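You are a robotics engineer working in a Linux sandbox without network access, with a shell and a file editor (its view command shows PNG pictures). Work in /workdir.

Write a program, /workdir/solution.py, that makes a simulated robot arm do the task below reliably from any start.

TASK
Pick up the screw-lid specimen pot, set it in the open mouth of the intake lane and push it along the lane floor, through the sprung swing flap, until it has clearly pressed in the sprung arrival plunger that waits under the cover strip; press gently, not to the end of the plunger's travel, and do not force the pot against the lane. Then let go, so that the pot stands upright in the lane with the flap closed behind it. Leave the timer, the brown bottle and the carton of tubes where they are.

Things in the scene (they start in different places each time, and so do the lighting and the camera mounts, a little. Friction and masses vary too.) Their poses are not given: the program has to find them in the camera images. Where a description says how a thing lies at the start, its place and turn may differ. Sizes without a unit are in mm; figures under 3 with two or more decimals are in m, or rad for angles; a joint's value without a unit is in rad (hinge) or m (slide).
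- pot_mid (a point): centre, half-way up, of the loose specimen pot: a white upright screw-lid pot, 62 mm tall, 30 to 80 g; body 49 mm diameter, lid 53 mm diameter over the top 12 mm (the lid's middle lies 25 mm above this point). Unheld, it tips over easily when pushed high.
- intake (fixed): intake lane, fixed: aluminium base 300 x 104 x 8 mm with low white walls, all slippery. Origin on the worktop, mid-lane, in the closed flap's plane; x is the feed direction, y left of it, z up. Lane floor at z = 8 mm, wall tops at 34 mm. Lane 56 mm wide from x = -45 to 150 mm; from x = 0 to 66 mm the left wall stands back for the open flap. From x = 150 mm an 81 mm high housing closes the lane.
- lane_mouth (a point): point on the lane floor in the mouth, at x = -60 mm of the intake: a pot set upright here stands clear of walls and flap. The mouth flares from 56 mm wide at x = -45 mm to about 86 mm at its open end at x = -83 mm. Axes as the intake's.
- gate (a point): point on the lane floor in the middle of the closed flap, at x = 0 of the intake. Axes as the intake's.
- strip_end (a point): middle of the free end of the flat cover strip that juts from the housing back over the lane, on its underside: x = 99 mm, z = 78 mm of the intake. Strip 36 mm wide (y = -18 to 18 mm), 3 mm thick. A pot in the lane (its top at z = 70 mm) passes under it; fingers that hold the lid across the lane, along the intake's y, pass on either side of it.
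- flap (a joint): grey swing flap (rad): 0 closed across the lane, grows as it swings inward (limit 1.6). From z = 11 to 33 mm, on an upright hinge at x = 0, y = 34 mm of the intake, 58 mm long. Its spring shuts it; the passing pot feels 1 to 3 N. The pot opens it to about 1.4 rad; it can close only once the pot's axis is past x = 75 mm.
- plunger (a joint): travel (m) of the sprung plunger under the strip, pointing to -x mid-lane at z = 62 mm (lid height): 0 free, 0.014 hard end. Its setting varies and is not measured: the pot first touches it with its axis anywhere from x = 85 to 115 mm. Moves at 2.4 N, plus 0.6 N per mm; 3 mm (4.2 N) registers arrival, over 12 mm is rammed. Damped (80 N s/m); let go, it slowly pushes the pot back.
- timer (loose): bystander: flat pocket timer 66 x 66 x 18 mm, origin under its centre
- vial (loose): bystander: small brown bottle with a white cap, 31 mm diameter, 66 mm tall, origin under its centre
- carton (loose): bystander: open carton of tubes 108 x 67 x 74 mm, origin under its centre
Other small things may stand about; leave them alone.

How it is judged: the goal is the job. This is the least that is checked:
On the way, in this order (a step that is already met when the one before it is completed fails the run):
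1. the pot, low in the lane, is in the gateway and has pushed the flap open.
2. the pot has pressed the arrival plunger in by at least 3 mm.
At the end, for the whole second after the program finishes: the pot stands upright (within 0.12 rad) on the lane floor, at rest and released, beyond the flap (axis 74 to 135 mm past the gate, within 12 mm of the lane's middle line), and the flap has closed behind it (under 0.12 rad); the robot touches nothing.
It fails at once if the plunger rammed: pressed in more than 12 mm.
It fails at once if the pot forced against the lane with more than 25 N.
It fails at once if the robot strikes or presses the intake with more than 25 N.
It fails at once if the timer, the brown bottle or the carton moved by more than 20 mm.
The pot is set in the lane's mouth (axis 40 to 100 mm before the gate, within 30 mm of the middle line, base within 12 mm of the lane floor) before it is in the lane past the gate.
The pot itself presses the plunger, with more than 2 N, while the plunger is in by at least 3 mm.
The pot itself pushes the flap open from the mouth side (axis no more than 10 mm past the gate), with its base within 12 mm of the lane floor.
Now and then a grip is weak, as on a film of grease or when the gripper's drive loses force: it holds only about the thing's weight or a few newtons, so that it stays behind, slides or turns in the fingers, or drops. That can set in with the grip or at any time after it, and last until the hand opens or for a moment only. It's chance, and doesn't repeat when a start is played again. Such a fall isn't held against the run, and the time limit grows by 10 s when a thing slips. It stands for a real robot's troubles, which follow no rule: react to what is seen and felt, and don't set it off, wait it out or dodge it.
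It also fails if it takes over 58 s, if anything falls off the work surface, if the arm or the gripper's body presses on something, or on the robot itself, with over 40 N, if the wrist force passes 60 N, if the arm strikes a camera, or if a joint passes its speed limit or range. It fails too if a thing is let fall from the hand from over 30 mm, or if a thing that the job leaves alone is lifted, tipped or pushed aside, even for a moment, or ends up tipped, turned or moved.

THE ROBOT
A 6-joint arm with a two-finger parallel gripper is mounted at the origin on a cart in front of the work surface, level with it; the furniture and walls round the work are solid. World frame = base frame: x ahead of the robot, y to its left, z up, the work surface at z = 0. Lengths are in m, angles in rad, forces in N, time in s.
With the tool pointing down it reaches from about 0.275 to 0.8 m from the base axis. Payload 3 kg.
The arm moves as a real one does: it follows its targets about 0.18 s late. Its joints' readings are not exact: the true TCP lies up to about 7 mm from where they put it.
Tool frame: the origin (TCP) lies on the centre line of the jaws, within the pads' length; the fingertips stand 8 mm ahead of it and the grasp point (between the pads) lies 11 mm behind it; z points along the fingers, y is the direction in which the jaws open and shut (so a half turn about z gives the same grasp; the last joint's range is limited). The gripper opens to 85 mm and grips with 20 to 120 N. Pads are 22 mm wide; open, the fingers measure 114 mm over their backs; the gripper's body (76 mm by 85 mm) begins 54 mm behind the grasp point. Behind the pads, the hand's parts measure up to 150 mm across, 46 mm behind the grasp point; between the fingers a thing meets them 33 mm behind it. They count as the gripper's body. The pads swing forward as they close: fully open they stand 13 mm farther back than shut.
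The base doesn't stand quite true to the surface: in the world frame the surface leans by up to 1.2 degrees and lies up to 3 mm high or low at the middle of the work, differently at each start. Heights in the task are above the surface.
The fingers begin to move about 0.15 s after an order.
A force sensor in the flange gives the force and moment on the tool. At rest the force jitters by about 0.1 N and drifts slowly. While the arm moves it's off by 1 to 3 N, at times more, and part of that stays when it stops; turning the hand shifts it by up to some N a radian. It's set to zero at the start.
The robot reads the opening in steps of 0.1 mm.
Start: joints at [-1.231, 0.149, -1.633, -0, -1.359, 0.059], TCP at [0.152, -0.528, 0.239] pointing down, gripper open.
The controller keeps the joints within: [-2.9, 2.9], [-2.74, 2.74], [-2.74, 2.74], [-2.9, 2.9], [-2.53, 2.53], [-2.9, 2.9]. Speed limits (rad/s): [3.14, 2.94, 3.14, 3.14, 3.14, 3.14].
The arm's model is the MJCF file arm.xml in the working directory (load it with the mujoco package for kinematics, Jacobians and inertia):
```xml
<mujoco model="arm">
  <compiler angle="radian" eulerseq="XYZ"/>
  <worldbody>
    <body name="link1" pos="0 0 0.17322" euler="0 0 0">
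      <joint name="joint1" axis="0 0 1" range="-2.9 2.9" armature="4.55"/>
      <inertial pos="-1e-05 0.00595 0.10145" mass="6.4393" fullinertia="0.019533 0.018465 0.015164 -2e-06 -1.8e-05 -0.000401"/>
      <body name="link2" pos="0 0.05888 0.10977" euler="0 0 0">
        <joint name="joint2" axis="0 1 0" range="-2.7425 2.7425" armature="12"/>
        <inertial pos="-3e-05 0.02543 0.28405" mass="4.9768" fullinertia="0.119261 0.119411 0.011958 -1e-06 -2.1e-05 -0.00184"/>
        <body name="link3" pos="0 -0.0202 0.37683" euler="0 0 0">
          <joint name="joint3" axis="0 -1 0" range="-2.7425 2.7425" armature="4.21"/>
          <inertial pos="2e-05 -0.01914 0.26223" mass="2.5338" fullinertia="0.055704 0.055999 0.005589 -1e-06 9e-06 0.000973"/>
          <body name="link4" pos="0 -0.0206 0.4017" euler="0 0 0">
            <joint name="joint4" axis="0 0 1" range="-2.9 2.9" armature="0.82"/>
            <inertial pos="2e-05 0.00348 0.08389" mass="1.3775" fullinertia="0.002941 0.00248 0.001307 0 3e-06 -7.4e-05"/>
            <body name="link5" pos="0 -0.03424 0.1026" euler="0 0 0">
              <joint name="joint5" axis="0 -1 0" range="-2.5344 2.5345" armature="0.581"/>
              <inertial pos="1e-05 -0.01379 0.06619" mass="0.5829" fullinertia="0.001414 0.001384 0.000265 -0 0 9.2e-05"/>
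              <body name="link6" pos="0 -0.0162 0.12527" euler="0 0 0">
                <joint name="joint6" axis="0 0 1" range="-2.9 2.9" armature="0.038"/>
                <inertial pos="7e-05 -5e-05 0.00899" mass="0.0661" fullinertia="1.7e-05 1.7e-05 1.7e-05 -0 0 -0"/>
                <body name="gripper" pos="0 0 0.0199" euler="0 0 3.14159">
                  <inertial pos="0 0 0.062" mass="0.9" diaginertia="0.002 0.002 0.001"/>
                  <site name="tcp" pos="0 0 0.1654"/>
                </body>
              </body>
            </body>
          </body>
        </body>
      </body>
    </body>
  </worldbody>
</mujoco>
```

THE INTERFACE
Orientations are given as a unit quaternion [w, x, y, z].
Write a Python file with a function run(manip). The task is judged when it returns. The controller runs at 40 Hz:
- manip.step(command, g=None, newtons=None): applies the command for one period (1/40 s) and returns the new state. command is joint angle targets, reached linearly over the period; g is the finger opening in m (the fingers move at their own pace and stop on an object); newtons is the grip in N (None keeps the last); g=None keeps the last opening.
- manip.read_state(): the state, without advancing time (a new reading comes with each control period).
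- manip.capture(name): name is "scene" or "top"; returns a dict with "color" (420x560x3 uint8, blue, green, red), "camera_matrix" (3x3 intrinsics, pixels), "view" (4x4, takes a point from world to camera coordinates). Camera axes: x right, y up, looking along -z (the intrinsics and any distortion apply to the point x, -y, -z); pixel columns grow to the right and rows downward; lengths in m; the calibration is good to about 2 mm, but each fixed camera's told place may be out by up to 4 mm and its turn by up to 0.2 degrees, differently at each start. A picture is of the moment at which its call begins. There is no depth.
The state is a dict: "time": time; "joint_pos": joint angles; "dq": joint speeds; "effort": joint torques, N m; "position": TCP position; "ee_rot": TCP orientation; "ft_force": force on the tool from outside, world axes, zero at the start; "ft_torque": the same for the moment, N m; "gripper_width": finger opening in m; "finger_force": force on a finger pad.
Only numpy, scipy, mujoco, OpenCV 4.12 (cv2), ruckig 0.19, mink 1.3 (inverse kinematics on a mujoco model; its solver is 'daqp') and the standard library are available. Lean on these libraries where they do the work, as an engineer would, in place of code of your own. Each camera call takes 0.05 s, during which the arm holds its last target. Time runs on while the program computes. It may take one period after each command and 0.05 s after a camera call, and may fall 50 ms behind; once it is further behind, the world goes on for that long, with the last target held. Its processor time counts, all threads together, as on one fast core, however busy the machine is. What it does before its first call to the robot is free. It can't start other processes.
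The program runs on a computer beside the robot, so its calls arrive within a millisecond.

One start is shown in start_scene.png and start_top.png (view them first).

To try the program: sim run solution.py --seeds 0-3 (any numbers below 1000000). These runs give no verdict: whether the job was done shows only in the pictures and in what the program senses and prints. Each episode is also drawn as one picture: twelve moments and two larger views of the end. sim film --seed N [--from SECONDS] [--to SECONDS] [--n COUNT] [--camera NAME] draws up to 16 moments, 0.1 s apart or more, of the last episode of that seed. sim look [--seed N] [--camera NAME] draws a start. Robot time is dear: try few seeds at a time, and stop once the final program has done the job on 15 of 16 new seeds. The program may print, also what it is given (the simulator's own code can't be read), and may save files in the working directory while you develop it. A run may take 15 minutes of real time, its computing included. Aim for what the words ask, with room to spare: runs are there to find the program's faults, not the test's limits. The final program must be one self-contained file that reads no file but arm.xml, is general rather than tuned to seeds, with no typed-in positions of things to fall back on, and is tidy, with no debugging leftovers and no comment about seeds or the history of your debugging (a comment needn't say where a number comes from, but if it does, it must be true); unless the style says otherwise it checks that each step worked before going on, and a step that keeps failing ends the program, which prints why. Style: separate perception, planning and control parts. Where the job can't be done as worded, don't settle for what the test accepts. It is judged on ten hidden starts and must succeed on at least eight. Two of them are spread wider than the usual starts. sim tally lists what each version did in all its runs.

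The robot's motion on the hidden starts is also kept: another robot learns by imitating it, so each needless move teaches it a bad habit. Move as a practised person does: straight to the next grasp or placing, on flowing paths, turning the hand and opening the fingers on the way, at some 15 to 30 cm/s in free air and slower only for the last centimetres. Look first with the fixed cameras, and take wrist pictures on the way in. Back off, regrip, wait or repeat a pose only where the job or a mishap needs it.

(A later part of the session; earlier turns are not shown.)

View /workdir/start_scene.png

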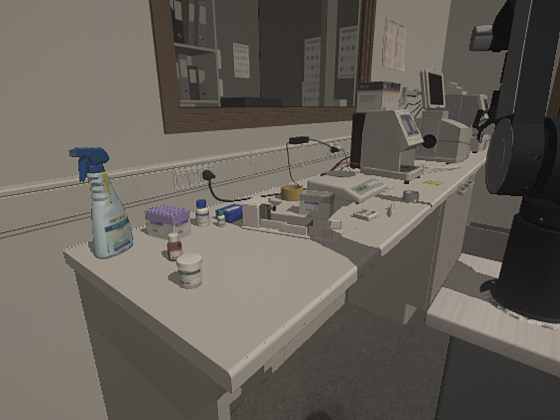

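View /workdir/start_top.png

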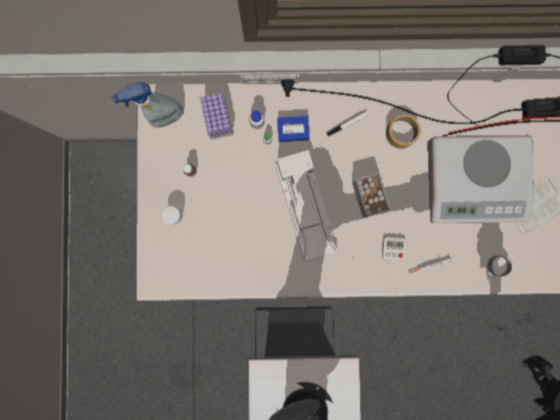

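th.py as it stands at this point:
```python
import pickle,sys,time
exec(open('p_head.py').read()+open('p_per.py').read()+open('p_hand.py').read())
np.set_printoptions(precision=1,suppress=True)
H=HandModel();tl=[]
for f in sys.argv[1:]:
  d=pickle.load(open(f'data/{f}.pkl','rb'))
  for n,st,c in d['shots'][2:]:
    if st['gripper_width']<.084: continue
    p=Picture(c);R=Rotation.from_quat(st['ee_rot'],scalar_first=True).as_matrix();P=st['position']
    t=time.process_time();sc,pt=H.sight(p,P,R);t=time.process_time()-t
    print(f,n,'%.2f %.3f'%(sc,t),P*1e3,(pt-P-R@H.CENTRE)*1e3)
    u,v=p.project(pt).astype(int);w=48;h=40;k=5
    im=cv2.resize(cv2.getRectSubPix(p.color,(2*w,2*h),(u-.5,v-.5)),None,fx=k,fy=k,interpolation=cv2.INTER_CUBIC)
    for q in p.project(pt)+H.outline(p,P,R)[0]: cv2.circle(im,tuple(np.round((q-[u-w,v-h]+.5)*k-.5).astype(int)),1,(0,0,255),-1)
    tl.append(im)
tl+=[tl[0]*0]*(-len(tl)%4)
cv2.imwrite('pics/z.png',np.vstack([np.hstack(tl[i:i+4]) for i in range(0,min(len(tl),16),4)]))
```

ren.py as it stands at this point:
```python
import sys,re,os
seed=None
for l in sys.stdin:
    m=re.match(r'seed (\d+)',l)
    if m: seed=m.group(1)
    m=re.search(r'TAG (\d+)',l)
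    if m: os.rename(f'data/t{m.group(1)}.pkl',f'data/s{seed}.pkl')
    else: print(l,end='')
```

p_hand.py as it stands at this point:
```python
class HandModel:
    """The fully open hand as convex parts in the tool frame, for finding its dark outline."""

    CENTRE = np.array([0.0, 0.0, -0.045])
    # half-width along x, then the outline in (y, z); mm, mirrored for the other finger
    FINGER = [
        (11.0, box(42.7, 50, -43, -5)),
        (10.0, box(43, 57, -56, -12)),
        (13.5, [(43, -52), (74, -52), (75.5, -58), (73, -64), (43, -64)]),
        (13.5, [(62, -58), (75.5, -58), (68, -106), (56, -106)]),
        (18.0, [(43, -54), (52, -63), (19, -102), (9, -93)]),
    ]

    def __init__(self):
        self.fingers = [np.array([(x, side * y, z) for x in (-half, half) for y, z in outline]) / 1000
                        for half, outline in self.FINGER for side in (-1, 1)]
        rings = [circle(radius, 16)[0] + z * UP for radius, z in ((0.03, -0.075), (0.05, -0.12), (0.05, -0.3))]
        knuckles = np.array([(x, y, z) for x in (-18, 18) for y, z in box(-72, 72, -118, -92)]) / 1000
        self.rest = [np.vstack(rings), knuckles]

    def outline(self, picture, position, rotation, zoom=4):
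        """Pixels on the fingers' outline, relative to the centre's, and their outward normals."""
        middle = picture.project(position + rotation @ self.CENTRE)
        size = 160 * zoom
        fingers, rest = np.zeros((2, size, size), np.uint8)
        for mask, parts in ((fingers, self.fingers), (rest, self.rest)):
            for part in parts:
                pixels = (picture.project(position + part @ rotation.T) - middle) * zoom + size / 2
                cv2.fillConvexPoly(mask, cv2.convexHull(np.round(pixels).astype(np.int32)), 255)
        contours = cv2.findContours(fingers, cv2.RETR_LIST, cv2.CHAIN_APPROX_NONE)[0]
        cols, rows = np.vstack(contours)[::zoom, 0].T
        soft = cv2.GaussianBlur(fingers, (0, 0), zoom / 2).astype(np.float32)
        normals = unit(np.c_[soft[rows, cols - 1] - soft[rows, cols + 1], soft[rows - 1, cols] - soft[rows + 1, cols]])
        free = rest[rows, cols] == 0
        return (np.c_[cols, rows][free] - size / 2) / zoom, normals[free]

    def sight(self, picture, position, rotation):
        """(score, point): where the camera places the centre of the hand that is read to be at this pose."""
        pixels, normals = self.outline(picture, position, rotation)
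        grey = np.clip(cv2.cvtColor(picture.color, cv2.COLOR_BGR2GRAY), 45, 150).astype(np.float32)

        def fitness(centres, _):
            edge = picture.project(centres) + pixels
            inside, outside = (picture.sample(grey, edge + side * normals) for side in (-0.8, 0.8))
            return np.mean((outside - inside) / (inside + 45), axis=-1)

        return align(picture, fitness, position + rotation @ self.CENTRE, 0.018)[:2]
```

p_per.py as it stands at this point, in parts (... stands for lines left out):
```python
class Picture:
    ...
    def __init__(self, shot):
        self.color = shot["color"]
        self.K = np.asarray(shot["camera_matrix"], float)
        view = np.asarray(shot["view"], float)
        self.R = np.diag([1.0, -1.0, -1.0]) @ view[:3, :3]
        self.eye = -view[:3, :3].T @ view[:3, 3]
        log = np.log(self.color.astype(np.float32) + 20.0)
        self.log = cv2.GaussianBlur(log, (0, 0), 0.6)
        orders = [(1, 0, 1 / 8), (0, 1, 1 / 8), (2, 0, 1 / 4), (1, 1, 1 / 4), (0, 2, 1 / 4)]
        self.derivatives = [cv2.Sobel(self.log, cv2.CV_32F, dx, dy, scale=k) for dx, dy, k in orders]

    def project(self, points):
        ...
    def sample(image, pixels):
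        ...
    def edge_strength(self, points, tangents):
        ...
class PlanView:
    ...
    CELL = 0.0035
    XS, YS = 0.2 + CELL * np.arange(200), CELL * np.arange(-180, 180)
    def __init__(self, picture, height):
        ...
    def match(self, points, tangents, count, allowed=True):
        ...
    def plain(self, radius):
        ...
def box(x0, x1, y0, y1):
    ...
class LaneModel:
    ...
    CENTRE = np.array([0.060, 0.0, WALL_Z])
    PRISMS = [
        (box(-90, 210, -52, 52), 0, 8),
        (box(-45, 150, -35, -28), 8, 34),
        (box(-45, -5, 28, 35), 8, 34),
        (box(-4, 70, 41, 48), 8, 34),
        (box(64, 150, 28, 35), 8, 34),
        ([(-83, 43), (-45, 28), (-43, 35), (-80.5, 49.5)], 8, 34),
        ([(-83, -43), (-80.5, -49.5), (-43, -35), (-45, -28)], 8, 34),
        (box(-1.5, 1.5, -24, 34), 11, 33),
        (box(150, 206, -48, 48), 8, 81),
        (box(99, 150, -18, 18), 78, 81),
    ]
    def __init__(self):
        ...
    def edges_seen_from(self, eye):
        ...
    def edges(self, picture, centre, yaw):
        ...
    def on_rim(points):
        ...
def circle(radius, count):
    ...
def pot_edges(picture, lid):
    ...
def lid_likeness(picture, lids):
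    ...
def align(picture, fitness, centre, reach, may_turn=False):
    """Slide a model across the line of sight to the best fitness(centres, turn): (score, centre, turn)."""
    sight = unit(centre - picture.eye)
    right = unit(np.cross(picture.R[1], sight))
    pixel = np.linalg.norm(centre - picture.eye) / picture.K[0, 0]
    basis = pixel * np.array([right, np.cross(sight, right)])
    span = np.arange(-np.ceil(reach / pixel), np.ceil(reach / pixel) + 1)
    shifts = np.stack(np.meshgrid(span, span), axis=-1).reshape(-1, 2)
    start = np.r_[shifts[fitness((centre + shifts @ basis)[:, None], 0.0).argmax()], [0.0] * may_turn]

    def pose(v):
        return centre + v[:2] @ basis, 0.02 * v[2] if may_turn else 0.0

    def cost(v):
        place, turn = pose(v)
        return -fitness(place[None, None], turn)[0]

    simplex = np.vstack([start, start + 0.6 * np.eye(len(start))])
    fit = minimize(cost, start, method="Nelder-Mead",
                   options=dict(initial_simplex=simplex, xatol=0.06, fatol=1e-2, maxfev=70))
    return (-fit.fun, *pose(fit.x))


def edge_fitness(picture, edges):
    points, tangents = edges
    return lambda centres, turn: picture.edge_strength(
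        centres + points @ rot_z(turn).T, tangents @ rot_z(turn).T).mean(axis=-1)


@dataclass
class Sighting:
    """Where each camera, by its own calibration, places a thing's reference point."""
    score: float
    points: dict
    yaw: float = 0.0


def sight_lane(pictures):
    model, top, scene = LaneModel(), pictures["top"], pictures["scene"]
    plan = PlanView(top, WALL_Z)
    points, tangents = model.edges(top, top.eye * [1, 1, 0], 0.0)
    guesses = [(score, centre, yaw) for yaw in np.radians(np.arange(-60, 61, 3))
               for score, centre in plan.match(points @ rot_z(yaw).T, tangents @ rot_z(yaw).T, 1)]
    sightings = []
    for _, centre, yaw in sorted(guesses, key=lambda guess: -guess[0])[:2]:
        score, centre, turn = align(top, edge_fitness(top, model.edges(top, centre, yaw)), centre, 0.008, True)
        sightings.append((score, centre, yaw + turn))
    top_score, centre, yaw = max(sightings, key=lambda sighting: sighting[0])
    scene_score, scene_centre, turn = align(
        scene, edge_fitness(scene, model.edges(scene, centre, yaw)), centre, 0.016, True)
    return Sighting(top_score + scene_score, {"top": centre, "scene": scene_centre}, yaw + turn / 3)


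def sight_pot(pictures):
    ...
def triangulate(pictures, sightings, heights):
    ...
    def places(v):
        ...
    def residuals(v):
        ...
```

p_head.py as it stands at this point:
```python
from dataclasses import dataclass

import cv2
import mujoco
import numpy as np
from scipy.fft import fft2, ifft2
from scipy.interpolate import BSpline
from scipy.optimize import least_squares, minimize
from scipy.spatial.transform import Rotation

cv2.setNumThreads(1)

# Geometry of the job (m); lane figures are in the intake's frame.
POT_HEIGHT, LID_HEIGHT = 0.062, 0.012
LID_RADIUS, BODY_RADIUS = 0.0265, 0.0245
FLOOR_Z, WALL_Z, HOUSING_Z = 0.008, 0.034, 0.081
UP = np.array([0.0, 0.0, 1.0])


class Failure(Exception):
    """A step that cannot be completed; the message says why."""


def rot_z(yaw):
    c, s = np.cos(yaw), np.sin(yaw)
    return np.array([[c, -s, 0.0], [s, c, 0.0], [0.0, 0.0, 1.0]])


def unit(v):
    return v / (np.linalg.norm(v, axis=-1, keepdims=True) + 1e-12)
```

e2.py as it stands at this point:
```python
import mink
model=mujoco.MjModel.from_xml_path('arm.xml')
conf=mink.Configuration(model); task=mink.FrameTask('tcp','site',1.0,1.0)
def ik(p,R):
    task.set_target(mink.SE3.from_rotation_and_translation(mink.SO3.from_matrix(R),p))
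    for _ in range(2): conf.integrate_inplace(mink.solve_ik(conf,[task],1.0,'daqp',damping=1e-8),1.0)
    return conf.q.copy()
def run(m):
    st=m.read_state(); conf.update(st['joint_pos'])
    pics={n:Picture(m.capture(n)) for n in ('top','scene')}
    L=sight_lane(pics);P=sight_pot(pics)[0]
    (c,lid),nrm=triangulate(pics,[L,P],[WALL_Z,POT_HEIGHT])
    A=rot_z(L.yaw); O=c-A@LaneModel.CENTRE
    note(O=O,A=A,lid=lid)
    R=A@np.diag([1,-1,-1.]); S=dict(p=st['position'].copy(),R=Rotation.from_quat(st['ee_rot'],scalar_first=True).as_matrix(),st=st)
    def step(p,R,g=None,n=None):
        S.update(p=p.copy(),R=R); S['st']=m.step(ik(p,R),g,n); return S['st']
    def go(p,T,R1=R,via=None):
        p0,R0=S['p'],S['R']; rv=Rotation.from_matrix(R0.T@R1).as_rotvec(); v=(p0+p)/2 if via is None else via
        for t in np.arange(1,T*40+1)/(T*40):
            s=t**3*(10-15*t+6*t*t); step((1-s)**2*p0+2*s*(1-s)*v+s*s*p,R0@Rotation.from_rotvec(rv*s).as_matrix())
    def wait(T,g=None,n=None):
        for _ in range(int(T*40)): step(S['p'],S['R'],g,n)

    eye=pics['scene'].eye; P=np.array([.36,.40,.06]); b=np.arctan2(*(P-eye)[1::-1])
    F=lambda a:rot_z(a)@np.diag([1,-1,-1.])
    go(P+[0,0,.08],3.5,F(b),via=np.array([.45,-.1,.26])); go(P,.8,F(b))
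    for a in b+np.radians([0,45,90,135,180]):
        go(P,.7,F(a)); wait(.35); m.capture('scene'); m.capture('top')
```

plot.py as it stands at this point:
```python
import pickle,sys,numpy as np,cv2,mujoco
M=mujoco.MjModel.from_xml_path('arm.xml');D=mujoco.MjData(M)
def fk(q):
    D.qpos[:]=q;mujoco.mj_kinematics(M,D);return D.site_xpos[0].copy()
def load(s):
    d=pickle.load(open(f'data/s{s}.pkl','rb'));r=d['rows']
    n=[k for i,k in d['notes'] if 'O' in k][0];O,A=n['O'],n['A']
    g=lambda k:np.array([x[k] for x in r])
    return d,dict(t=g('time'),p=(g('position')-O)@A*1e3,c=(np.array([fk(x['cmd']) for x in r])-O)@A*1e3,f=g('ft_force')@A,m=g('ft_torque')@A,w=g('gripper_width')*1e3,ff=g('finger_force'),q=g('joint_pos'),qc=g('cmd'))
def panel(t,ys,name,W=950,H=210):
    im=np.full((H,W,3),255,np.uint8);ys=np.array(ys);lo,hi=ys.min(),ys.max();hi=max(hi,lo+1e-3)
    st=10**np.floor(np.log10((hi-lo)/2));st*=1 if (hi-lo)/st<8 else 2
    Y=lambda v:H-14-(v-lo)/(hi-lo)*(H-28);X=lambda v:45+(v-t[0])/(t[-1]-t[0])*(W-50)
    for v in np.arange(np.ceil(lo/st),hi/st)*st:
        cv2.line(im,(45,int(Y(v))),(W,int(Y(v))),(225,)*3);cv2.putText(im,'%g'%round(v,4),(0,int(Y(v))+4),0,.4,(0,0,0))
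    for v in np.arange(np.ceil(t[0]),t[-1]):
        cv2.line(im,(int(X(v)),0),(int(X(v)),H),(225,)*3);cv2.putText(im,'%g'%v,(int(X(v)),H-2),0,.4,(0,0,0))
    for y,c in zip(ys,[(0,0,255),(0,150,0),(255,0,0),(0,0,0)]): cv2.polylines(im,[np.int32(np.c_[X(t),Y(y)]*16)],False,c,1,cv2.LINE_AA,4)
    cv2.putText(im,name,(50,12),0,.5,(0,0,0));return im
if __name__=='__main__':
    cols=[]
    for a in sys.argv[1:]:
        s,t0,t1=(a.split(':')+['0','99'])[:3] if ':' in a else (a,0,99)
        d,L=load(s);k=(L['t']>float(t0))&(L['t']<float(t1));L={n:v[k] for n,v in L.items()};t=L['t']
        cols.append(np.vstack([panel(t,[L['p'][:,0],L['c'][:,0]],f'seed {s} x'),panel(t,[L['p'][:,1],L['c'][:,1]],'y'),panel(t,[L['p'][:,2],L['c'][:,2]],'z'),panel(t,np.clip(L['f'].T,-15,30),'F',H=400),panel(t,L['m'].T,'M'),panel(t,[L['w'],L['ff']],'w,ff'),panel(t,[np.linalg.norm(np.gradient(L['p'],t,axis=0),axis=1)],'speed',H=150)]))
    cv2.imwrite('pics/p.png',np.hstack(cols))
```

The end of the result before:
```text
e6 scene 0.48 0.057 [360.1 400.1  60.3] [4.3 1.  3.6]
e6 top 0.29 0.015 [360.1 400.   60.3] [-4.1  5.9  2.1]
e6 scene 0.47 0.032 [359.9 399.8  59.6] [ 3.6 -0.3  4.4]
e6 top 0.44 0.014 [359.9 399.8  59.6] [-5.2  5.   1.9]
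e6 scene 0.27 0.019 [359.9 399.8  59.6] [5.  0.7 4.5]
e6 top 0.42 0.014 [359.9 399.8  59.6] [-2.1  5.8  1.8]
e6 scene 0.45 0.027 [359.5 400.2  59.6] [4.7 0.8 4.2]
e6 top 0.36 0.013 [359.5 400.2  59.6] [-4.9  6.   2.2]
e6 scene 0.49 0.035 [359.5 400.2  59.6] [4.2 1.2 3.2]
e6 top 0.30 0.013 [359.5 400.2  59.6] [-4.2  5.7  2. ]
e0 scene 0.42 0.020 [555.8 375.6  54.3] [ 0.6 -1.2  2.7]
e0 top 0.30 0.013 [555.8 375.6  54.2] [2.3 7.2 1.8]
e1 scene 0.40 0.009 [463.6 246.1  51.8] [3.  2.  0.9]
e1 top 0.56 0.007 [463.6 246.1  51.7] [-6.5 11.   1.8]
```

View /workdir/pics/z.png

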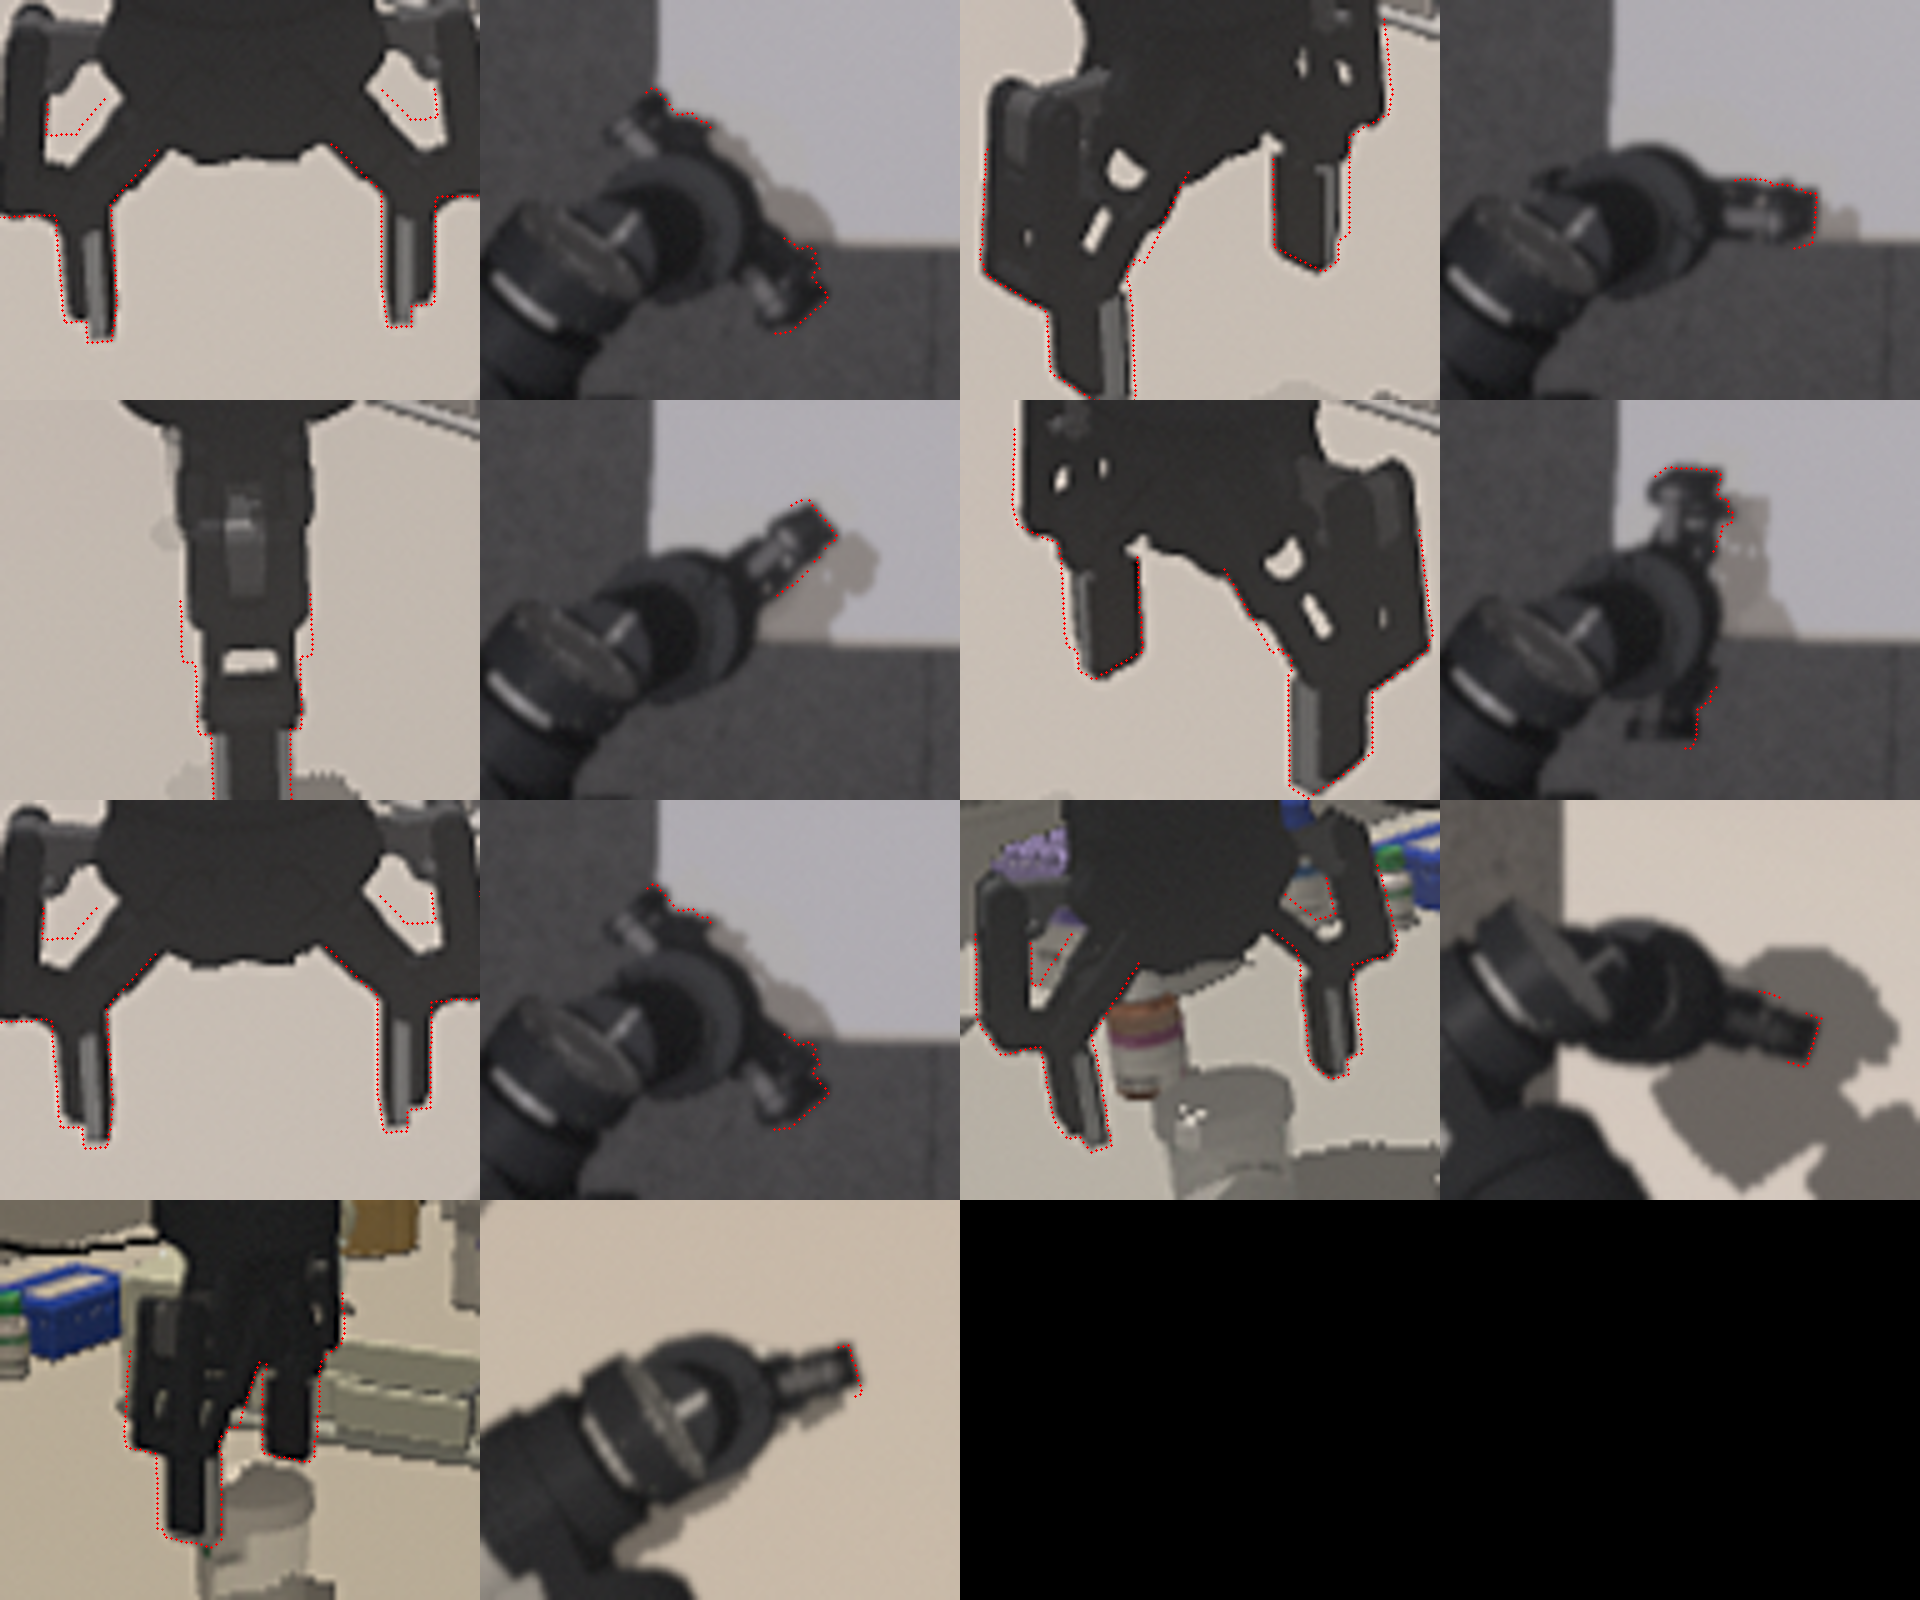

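```bash
cd /workdir; python - <<'E'
s=open('p_hand.py').read()
s=s.replace("(13.5, [(43, -52), (74, -52), (75.5, -58), (73, -64), (43, -64)])","(13.0, [(43, -52), (73, -52), (75, -57), (73, -60), (43, -60)])")
s=s.replace("(13.5, [(62, -58), (75.5, -58), (68, -106), (56, -106)])","(13.0, [(62, -57), (75, -57), (67, -108), (56, -108)])")
s=s.replace("        (18.0, [(43, -54), (52, -63), (19, -102), (9, -93)]),\n","        (13.5, [(43, -54), (52, -61), (19, -100), (9, -93)]),\n        (18.0, [(33, -66), (42, -73), (19, -100), (9, -93)]),\n        (10.0, box(30, 64, -110, -99)),\n")
s=s.replace("""        knuckles = np.array([(x, y, z) for x in (-18, 18) for y, z in box(-72, 72, -118, -92)]) / 1000
        self.rest = [np.vstack(rings), knuckles]
""","        self.body = [np.vstack(rings)]\n").replace("self.rest","self.body").replace("rest","body")
open('p_hand.py','w').write(s)
E
python th.py e6 e0 e1
python - <<'E'
s=open('/workdir/p_per.py').read()
s=s[:s.index('def sight_lane')]
s=s[:s.index('@dataclass\nclass Sighting')]
s=s.replace('''        log = np.log(self.color.astype(np.float32) + 20.0)
        self.log = cv2.GaussianBlur(log, (0, 0), 0.6)
        orders = [(1, 0, 1 / 8), (0, 1, 1 / 8), (2, 0, 1 / 4), (1, 1, 1 / 4), (0, 2, 1 / 4)]
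        self.derivatives = [cv2.Sobel(self.log, cv2.CV_32F, dx, dy, scale=k) for dx, dy, k in orders]
''','''
    @cached_property
    def log(self):
        return cv2.GaussianBlur(np.log(self.color.astype(np.float32) + 20.0), (0, 0), 0.6)

    @cached_property
    def derivatives(self):
        orders = [(1, 0, 1 / 8), (0, 1, 1 / 8), (2, 0, 1 / 4), (1, 1, 1 / 4), (0, 2, 1 / 4)]
        return [cv2.Sobel(self.log, cv2.CV_32F, dx, dy, scale=k) for dx, dy, k in orders]
''').replace("xatol=0.06, fatol=1e-2, maxfev=70","xatol=0.04, fatol=1e-2, maxfev=120")
open('/workdir/a.py','w').write(open('/workdir/p_head.py').read().replace("import dataclass\n","import dataclass\nfrom functools import cached_property\n").replace("import mujoco\n","import mink\nimport mujoco\n").replace("from scipy.fft","from ruckig import InputParameter, Ruckig, Trajectory\nfrom scipy.fft").replace("from scipy.interpolate import BSpline\n","")+s+open('/workdir/p_hand.py').read())
E
cat > b.py <<'E'

def sight_lane(top, scene):
    """The lane's centre as each camera places it, and the lane's yaw."""
    model, plan = LaneModel(), PlanView(top, WALL_Z)
    points, tangents = model.edges(top, top.eye * [1, 1, 0], 0.0)
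    guesses = [(score, centre, yaw) for yaw in np.radians(np.arange(-60, 61, 3))
               for score, centre in plan.match(points @ rot_z(yaw).T, tangents @ rot_z(yaw).T, 1)]
    fits = []
    for _, centre, yaw in sorted(guesses, key=lambda guess: -guess[0])[:2]:
        score, centre, turn = align(top, edge_fitness(top, model.edges(top, centre, yaw)), centre, 0.008, True)
        fits.append((score, centre, yaw + turn))
    top_score, centre, yaw = max(fits, key=lambda fit: fit[0])
    scene_score, scene_centre, turn = align(
        scene, edge_fitness(scene, model.edges(scene, centre, yaw)), centre, 0.016, True)
    if top_score + scene_score < 0.9:
        raise Failure("the intake lane is not to be seen")
    return {"top": centre, "scene": scene_centre}, yaw + turn / 3


def sight_pot(top, scene, lane):
    """(score, the top of the lid as each camera places it) for the likeliest upright pot.

    From above the lid can match the bench's white, so the side view leads the search."""
    plan = PlanView(scene, POT_HEIGHT)
    fits = []
    for _, lid in plan.match(*circle(LID_RADIUS, 60), 8, plan.plain(0.014)):
        outline = edge_fitness(scene, pot_edges(scene, lid))
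        fits.append(align(scene, lambda c, _: outline(c, 0.0) + lid_likeness(scene, c), lid, 0.004)[:2])
    best = (0.0, None)
    for scene_score, lid in sorted(fits, key=lambda fit: -fit[0])[:4]:
        if lane.hides_with_housing(scene.eye, lid):
            continue
        top_score, top_lid, _ = align(top, lambda c, _: lid_likeness(top, c), lid, 0.025)
        best = max(best, (scene_score + top_score, {"top": top_lid, "scene": lid}), key=lambda fit: fit[0])
    return best


@dataclass
class Lane:
    """The intake's frame in the world."""
    origin: np.ndarray
    axes: np.ndarray

    def to_world(self, point):
        return self.origin + self.axes @ point

    def to_local(self, points):
        return (points - self.origin) @ self.axes

    def hides_with_housing(self, eye, point):
        """Whether the line of sight to a point passes through the housing's top."""
        eye, point = self.to_local(eye), self.to_local(point)
        x, y, _ = eye + (point - eye) * (HOUSING_Z - eye[2]) / (point[2] - eye[2])
        return 0.12 < x < 0.21 and abs(y) < 0.05


class Survey:
    """Joint least-squares estimate, from all sightings, of the places of the lane and the pot
    and of the small errors in the bench's plane, the camera mounts and the joint readings."""

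    # Unknowns, scaled by how large each is likely to be.
    BENCH, MOUNTS, JOINTS, PLACES = slice(0, 3), slice(3, 15), slice(15, 21), slice(21, 25)
    SPREAD = np.r_[0.002, 0.009, 0.009, np.tile([0.0022] * 3 + [0.0016] * 3, 2), [0.004] * 6, [1.0] * 4]
    CAMERAS, THINGS = ("top", "scene"), ("lane", "pot")

    def __init__(self, pictures, lane_points, lane_yaw):
        self.cameras, self.lane_yaw = pictures, lane_yaw
        self.middle = lane_points["top"][:2]
        self.sightings = {"hand": []}
        self.errors = np.zeros(len(self.SPREAD))
        self.add_thing("lane", lane_points, WALL_Z)

    def add_thing(self, thing, points, height):
        """Set the sightings of a point of the lane or the pot that lies at a known height above the bench."""
        index = self.PLACES.start + 2 * self.THINGS.index(thing)
        self.sightings[thing] = []
        for camera, seen in points.items():
            point = np.r_[0.0, 0.0, height]
            rate = np.zeros((3, len(self.SPREAD)))
            rate[:2, index:index + 2] = np.eye(2)
            rate[:, self.BENCH] = [[0, -height, 0], [0, 0, -height], [1, *(seen[:2] - self.middle)]]
            self.sightings[thing].append(self.equations(camera, seen, point, rate) + (point, rate))
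        self.solve()

    def add_hand(self, camera, seen, read, jacobian):
        rate = np.zeros((3, len(self.SPREAD)))
        rate[:, self.JOINTS] = jacobian
        self.sightings["hand"].append(self.equations(camera, seen, read, rate))
        self.solve()

    def equations(self, camera, seen, point, rate):
        """Two rows of A @ errors = b, saying that point + rate @ errors is on the line of sight."""
        picture, rate = self.cameras[camera], rate.copy()
        sight = seen - picture.eye
        index = self.MOUNTS.start + 6 * self.CAMERAS.index(camera)
        rate[:, index:index + 6] = np.c_[np.eye(3), np.cross(np.eye(3), sight).T]
        across = null_space(sight[None]).T / (0.4 * np.linalg.norm(sight) / picture.K[0, 0])
        return across @ rate, across @ (seen - point)

    def solve(self):
        rows = [row for sightings in self.sightings.values() for row in sightings]
        a = np.vstack([row[0] for row in rows] + [np.diag(1 / self.SPREAD)])
        b = np.concatenate([row[1] for row in rows] + [np.zeros(len(self.SPREAD))])
        self.errors = np.linalg.lstsq(a, b, rcond=None)[0]

    def place(self, thing):
        point, rate = self.sightings[thing][0][2:]
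        return point + rate @ self.errors

    @property
    def joint_offsets(self):
        return self.errors[self.JOINTS]

    @property
    def lane(self):
        up = unit(np.r_[-self.errors[self.BENCH][1:], 1.0])
        ahead = unit(np.cross(rot_z(self.lane_yaw)[:, 1], up))
        axes = np.column_stack([ahead, np.cross(up, ahead), up])
        return Lane(self.place("lane") - axes @ LaneModel.CENTRE, axes)

    def as_told(self, camera, point):
        """Where a camera, by its own calibration, would place a point of the world."""
        index = self.MOUNTS.start + 6 * self.CAMERAS.index(camera)
        shift, turn = self.errors[index:index + 6].reshape(2, 3)
        return point + shift + np.cross(turn, point - self.cameras[camera].eye)


# =============================================================================
# Planning
# =============================================================================

class Path:
    """Straight legs joined by rounded corners, with the hand turning over a given share of the way."""

    def __init__(self, waypoints, roundings, start_rotation, end_rotation, turn_span=(0.0, 0.85)):
        waypoints = np.asarray(waypoints, float)
        points, u = [waypoints[:1]], np.linspace(0, 1, 40)[:, None]
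        for i, rounding in enumerate(roundings, start=1):
            ends = []
            for j in (i - 1, i + 1):
                leg = waypoints[j] - waypoints[i]
                share = 0.95 if j in (0, len(waypoints) - 1) else rounding / (rounding + roundings[j - 1])
                ends.append(waypoints[i] + unit(leg) * min(rounding, share * np.linalg.norm(leg)))
            points.append((1 - u) ** 2 * ends[0] + 2 * u * (1 - u) * waypoints[i] + u ** 2 * ends[1])
        self.points = np.vstack(points + [waypoints[-1:]])
        self.distances = np.r_[0, np.cumsum(np.linalg.norm(np.diff(self.points, axis=0), axis=1))]
        self.length = self.distances[-1]
        self.start_rotation, self.turn_span = start_rotation, turn_span
        self.turn = Rotation.from_matrix(end_rotation @ start_rotation.T).as_rotvec()

    def pose(self, distance):
        position = np.array([np.interp(distance, self.distances, axis) for axis in self.points.T])
        u = np.interp(distance / max(self.length, 1e-9), self.turn_span, (0, 1))
        return position, Rotation.from_rotvec(self.turn * u * u * (3 - 2 * u)).as_matrix() @ self.start_rotation

    def nearest(self, point):
        """Distance along the path at which it passes closest over a point."""
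        distances = np.linspace(0, self.length, 200)
        x, y = (np.interp(distances, self.distances, axis) for axis in self.points.T[:2])
        return distances[np.hypot(x - point[0], y - point[1]).argmin()]

    def timing(self, speed, end_speed=0.0):
        """Jerk-limited progress along the path."""
        job, trajectory = InputParameter(1), Trajectory(1)
        job.target_position, job.target_velocity = [self.length], [end_speed]
        job.max_velocity, job.max_acceleration, job.max_jerk = [speed], [0.6], [4.0]
        job.min_acceleration = [-0.35]
        job.min_duration = 1.9 * np.linalg.norm(self.turn) / 1.6 if end_speed == 0 else None
        Ruckig(1).calculate(job, trajectory)
        return trajectory


def hand_rotation(lane, turn=0.0):
    """Fingers square to the bench and jaws across the lane, or turned from there about the vertical."""
    return lane.axes @ rot_z(turn) @ np.diag([1.0, -1.0, -1.0])


def plan_reach(position, rotation, grasp, grasp_rotation):
    """Over everything on the bench, round the base, and down on to the grasp."""
    above = grasp + 0.085 * UP
    waypoints, roundings = [position, above, grasp], [0.055]
    chord = (above - position)[:2]
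    share = -position[:2] @ chord / (chord @ chord + 1e-9)
    inner = position + share * (above - position)
    if 0 < share < 1 and np.hypot(*inner[:2]) < SWING_RADIUS:
        inner[:2] = unit(inner[:2]) * (SWING_RADIUS + 0.04)
        waypoints, roundings = [position, inner, above, grasp], [0.25, 0.055]
    return Path(waypoints, roundings, rotation, grasp_rotation, (0.0, 0.75))


def plan_carry(position, rotation, lane, clearance):
    """Up, across, and down a slope into the mouth, ending just above the lane floor."""
    held = POT_HEIGHT - GRIP_DEPTH
    x, y, _ = lane.to_local(position)
    waypoints = [position] + [lane.to_world(point) for point in (
        (x, y, clearance + held), (-0.102, 0.0, clearance + held), (LANDING_X, 0.0, FLOOR_Z + held + LANDING_GAP))]
    return Path(waypoints, [0.04, 0.035], rotation, hand_rotation(lane), (0.15, 0.8))


# =============================================================================
# Control
# =============================================================================

class Arm:
    """Cartesian control of the arm, with its joint readings corrected by the surveyed offsets."""

    def __init__(self, manip):
        model = mujoco.MjModel.from_xml_path("arm.xml")
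        self.commanded, self.measured = mink.Configuration(model), mink.Configuration(model)
        self.task = mink.FrameTask("tcp", "site", position_cost=1.0, orientation_cost=1.0)
        self.limits = [mink.ConfigurationLimit(model)]
        self.manip, self.state = manip, manip.read_state()
        self.offsets, self.wanted_offsets = np.zeros(6), np.zeros(6)
        self.opening, self.grip = OPEN, GRIP_FORCE
        self.commanded.update(self.state["joint_pos"])
        self.target, self.target_rotation = self.pose(self.state["joint_pos"])
        self.position = self.target
        self.forces = [self.state["ft_force"]]

    def pose(self, joints):
        self.measured.update(joints)
        site = self.measured.data.site("tcp")
        return site.xpos.copy(), site.xmat.reshape(3, 3).copy()

    def jacobian(self, joints, point):
        self.measured.update(joints)
        jacobian, model = np.zeros((3, 6)), self.measured.model
        mujoco.mj_jac(model, self.measured.data, jacobian, None, point, model.body("gripper").id)
        return jacobian

    def step(self, position=None, rotation=None):
        """One control period towards a pose; what is left out stays as it was."""
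        self.target = self.target if position is None else position
        self.target_rotation = self.target_rotation if rotation is None else rotation
        self.task.set_target(mink.SE3.from_rotation_and_translation(
            mink.SO3.from_matrix(self.target_rotation), self.target))
        for _ in range(2):
            self.commanded.integrate_inplace(
                mink.solve_ik(self.commanded, [self.task], 1.0, "daqp", damping=1e-6, limits=self.limits), 1.0)
        self.offsets = self.offsets + 0.2 * (self.wanted_offsets - self.offsets)
        self.state = self.manip.step(self.commanded.q - self.offsets, self.opening, self.grip)
        self.position = self.pose(self.state["joint_pos"] + self.offsets)[0]
        self.forces.append(self.state["ft_force"])

    def force(self, periods=1):
        return np.mean(self.forces[-periods:], axis=0)

    def wait(self, seconds, until=lambda: False):
        for _ in range(round(seconds / DT)):
            self.step()
            if until():
                return True
        return False

    def follow(self, path, speed, end_speed=0.0, looks=(), shift=lambda: 0.0, watch=lambda: None):
        """Run along a path. Each look is (distance, action) and takes a picture on the way; shift
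        gives a correction that is blended into the path; watch is called after every period."""
        timing, looks = path.timing(speed, end_speed), sorted(looks, key=lambda look: look[0])
        clock, blended, since_look = 0.0, np.zeros(3), 9
        while clock < timing.duration:
            clock += DT
            since_look += 1
            due = looks and since_look > 4 and timing.at_time(clock)[0][0] >= looks[0][0]
            clock += DT * bool(due)  # the target is held during a picture: lead before it, catch up after
            position, rotation = path.pose(timing.at_time(min(clock, timing.duration))[0][0])
            blended += 0.2 * (shift() - blended)
            self.step(position + blended, rotation)
            watch()
            if due:
                looks.pop(0)[1]()
                clock, since_look = min(clock + DT, timing.duration - 1e-6), 0


class Job:
    def __init__(self, manip):
        self.hand = HandModel()
        self.manip, self.arm = manip, Arm(manip)
        pictures = self.pictures()
        self.survey = Survey(pictures, *sight_lane(**pictures))
        score, points = sight_pot(**pictures, lane=self.survey.lane)
        self.survey.add_thing("pot", points, POT_HEIGHT)
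        print('pot score',score)

    def pictures(self):
        return {name: Picture(self.manip.capture(name)) for name in Survey.CAMERAS}

    def look_at_hand(self, camera):
        joints = self.manip.read_state()["joint_pos"]
        picture = Picture(self.manip.capture(camera))
        position, rotation = self.arm.pose(joints)
        score, seen = self.hand.sight(picture, position, rotation)
        read = position + rotation @ HandModel.CENTRE
        print(camera,'%.2f'%score,(read*1e3).round(),((seen-read)*1e3).round(1))
        if score > 0.15:
            self.survey.add_hand(camera, seen, read, self.arm.jacobian(joints, read))
            self.arm.wanted_offsets = self.survey.joint_offsets

    def pick(self):
        arm, survey = self.arm, self.survey
        lid, lane = survey.place("pot"), survey.lane
        path = plan_reach(arm.target, arm.target_rotation, lid - GRIP_DEPTH * UP, hand_rotation(lane))
        near_pot = path.length - 0.13
        stations = [min(path.nearest(lane.origin) + 0.04, near_pot - 0.1), near_pot]
        looks = [(station, partial(self.look_at_hand, camera)) for station in stations for camera in Survey.CAMERAS]
        arm.follow(path, FREE_SPEED, looks=looks, shift=lambda: survey.place("pot") - lid)
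        arm.opening, arm.grip = 0.0, 20.0
        arm.wait(1.2, lambda: arm.state["finger_force"] > 12)
        arm.grip = GRIP_FORCE
        lane=survey.lane; note(O=lane.origin,A=lane.axes)
        print('slope',survey.errors[:3].round(4),'dq',(survey.joint_offsets*1e3).round(1))

    def carry(self):
        arm, lane = self.arm, self.survey.lane
        path=plan_carry(arm.target, arm.target_rotation, lane, 0.055)
        arm.follow(path, CARRY_SPEED, 0.02,looks=[(path.length-.1,lambda:self.manip.capture('scene'))])

    def push(self):
        arm, lane = self.arm, self.survey.lane
        target=lane.to_local(arm.target); landed=False; hist=[]
        zero=arm.force(8); vx=.01; touch=None; note(off=arm.offsets)
        for i in range(600):
            f=(arm.force()-zero)@lane.axes; p=lane.to_local(arm.position)
            if not landed and f[2]>2.0:
                landed=True; target[2]=p[2]; print('landed',(p*1e3).round(1))
            want=0.015 if not landed else 0.04 if p[0]<.066 else .025
            vx+=np.clip(want-vx,-.1*DT,.1*DT)
            vz=-.004 if not landed else np.clip(.00025*(f[2]-2.5),-.001,.01)
            vy=np.clip(.002*np.sign(f[1])*max(abs(f[1])-2,0),-.02,.02)
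            target+=np.array([vx,vy,vz])*DT
            hist.append(-f[0]-.2*f[2])
            if touch is None and p[0]>.075 and np.mean(hist[-2:])-np.mean(hist[-12:-4])>2.5:
                touch=p[0]-.0007; print('touch',(p*1e3).round(1)); ti=i
            if touch is not None: target[0]=min(target[0],touch+.007)
            arm.step(lane.to_world(target))
            if touch is not None and i-ti>24 or p[0]>.125 or np.linalg.norm(f)>20: break
        self.manip.capture('scene')
        arm.opening=.072
        arm.wait(.4)
        arm.follow(Path([arm.target,arm.target+.08*UP],[],arm.target_rotation,arm.target_rotation),FREE_SPEED)
        arm.wait(.2)
        self.pictures()


def run(manip):
    job=Job(manip); job.pick(); job.carry(); job.push()
E
python - <<'E'
s=open('a.py').read()
s=s.replace("import cached_property","import cached_property, partial").replace("from scipy.optimize import least_squares, minimize","from scipy.linalg import null_space\nfrom scipy.optimize import minimize")
s=s.replace("UP = np.array([0.0, 0.0, 1.0])\n",'''UP = np.array([0.0, 0.0, 1.0])

DT = 1 / 40
OPEN, GRIP_FORCE = 0.085, 60.0
GRIP_DEPTH = 0.017  # of the TCP below the lid's top: the pads then cover the lid and clear the walls
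FREE_SPEED, CARRY_SPEED = 0.29, 0.22
SWING_RADIUS = 0.41  # long moves keep this far from the base axis
LANDING_X, LANDING_GAP = -0.080, 0.004  # where the slow glide on to the lane floor begins
''')
open('a.py','w').write(s)
s=open('plot.py').read()
s=s.replace("""    g=lambda k""","""    off=([k['off'] for i,k in d['notes'] if 'off' in k]+[0])[0]
    for x in r: x['position']=fk(x['joint_pos']+off)
    g=lambda k""").replace("fk(x['cmd'])","fk(x['cmd']+off)")
open('plot.py','w').write(s)
E
cat a.py b.py dbg.py > x3.py; sim run x3.py --seeds 0-1 | python ren.py; python plot.py 0:5:22 1:5:22
```

View /workdir/pics/p.png

```text
e6 scene 0.48 0.030 [360.1 400.1  60.3] [3.9 0.6 3.6]
e6 top 0.22 0.005 [360.1 400.   60.3] [-3.2  4.8  1.6]
e6 scene 0.58 0.012 [359.9 399.8  59.6] [3.8 0.3 3.8]
e6 top 0.37 0.005 [359.9 399.8  59.6] [-3.9  4.3  1.6]
e6 scene 0.36 0.009 [359.9 399.8  59.6] [4.9 1.  4.2]
e6 top 0.42 0.005 [359.9 399.8  59.6] [-3.5  4.1  1.5]
e6 scene 0.54 0.013 [359.5 400.2  59.6] [4.1 0.8 3.5]
e6 top 0.31 0.006 [359.5 400.2  59.6] [-4.2  4.6  1.7]
e6 scene 0.46 0.024 [359.5 400.2  59.6] [3.9 0.7 3.4]
e6 top 0.21 0.005 [359.5 400.2  59.6] [-3.3  5.   1.7]
e0 scene 0.42 0.017 [555.8 375.6  54.3] [ 0.2 -0.8  1.5]
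e0 top 0.33 0.006 [555.8 375.6  54.2] [2.8 6.7 1.7]
e1 scene 0.46 0.012 [463.6 246.1  51.8] [2.8 1.9 0.8]
e1 top 0.45 0.007 [463.6 246.1  51.7] [-5.3 11.   1.7]
seed 0: ran (2.02 s, 0.62 s of it while the program computed)
  peaks (forces smoothed over 0.04 s; joint_speed as a share of its limit): {'wrist_N': 0.03, 'joint_speed': 0.0}
  printed:
    pot score 1.1859927475452423
    Traceback (most recent call last):
      File "/workdir/x3.py", line 654, in run
        try: _run(_L)
             ~~~~^^^^
      File "/workdir/x3.py", line 639, in run
        job=Job(manip); job.pick(); job.carry(); job.push()
                        ~~~~~~~~^^
      File "/workdir/x3.py", line 599, in pick
        arm.follow(path, FREE_SPEED, looks=looks, shift=lambda: survey.place("pot") - lid)
        ~~~~~~~~~~^^^^^^^^^^^^^^^^^^^^^^^^^^^^^^^^^^^^^^^^^^^^^^^^^^^^^^^^^^^^^^^^^^^^^^^^
      File "/workdir/x3.py", line 552, in follow
        timing, looks = path.timing(speed, end_speed), sorted(looks, key=lambda look: look[0])
                        ~~~~~~~~~~~^^^^^^^^^^^^^^^^^^
      File "/workdir/x3.py", line 462, in timing
        job.min_duration = 1.9 * np.linalg.norm(self.turn) / 1.6 if end_speed == 0 else None
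        ^^^^^^^^^^^^^^^^
    AttributeError: 'ruckig.InputParameter' object has no attribute 'min_duration' and no __dict__ for setting new attributes. Did you mean: 'min_position'?
    
seed 1: ran (1.82 s, 0.42 s of it while the program computed)
  peaks (forces smoothed over 0.04 s; joint_speed as a share of its limit): {'wrist_N': 0.03, 'joint_speed': 0.0}
  printed:
    pot score 1.0800387561321259
    Traceback (most recent call last):
      File "/workdir/x3.py", line 654, in run
        try: _run(_L)
             ~~~~^^^^
      File "/workdir/x3.py", line 639, in run
        job=Job(manip); job.pick(); job.carry(); job.push()
                        ~~~~~~~~^^
      File "/workdir/x3.py", line 599, in pick
        arm.follow(path, FREE_SPEED, looks=looks, shift=lambda: survey.place("pot") - lid)
        ~~~~~~~~~~^^^^^^^^^^^^^^^^^^^^^^^^^^^^^^^^^^^^^^^^^^^^^^^^^^^^^^^^^^^^^^^^^^^^^^^^
      File "/workdir/x3.py", line 552, in follow
        timing, looks = path.timing(speed, end_speed), sorted(looks, key=lambda look: look[0])
                        ~~~~~~~~~~~^^^^^^^^^^^^^^^^^^
      File "/workdir/x3.py", line 462, in timing
        job.min_duration = 1.9 * np.linalg.norm(self.turn) / 1.6 if end_speed == 0 else None
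        ^^^^^^^^^^^^^^^^
    AttributeError: 'ruckig.InputParameter' object has no attribute 'min_duration' and no __dict__ for setting new attributes. Did you mean: 'min_position'?
    
2 run
Traceback (most recent call last):
  File "/workdir/plot.py", line 26, in <module>
    d,L=load(s);k=(L['t']>float(t0))&(L['t']<float(t1));L={n:v[k] for n,v in L.items()};t=L['t']
        ~~~~^^^
  File "/workdir/plot.py", line 7, in load
    n=[k for i,k in d['notes'] if 'O' in k][0];O,A=n['O'],n['A']
      ~~~~~~~~~~~~~~~~~~~~~~~~~~~~~~~~~~~~~^^^
IndexError: list index out of range
```

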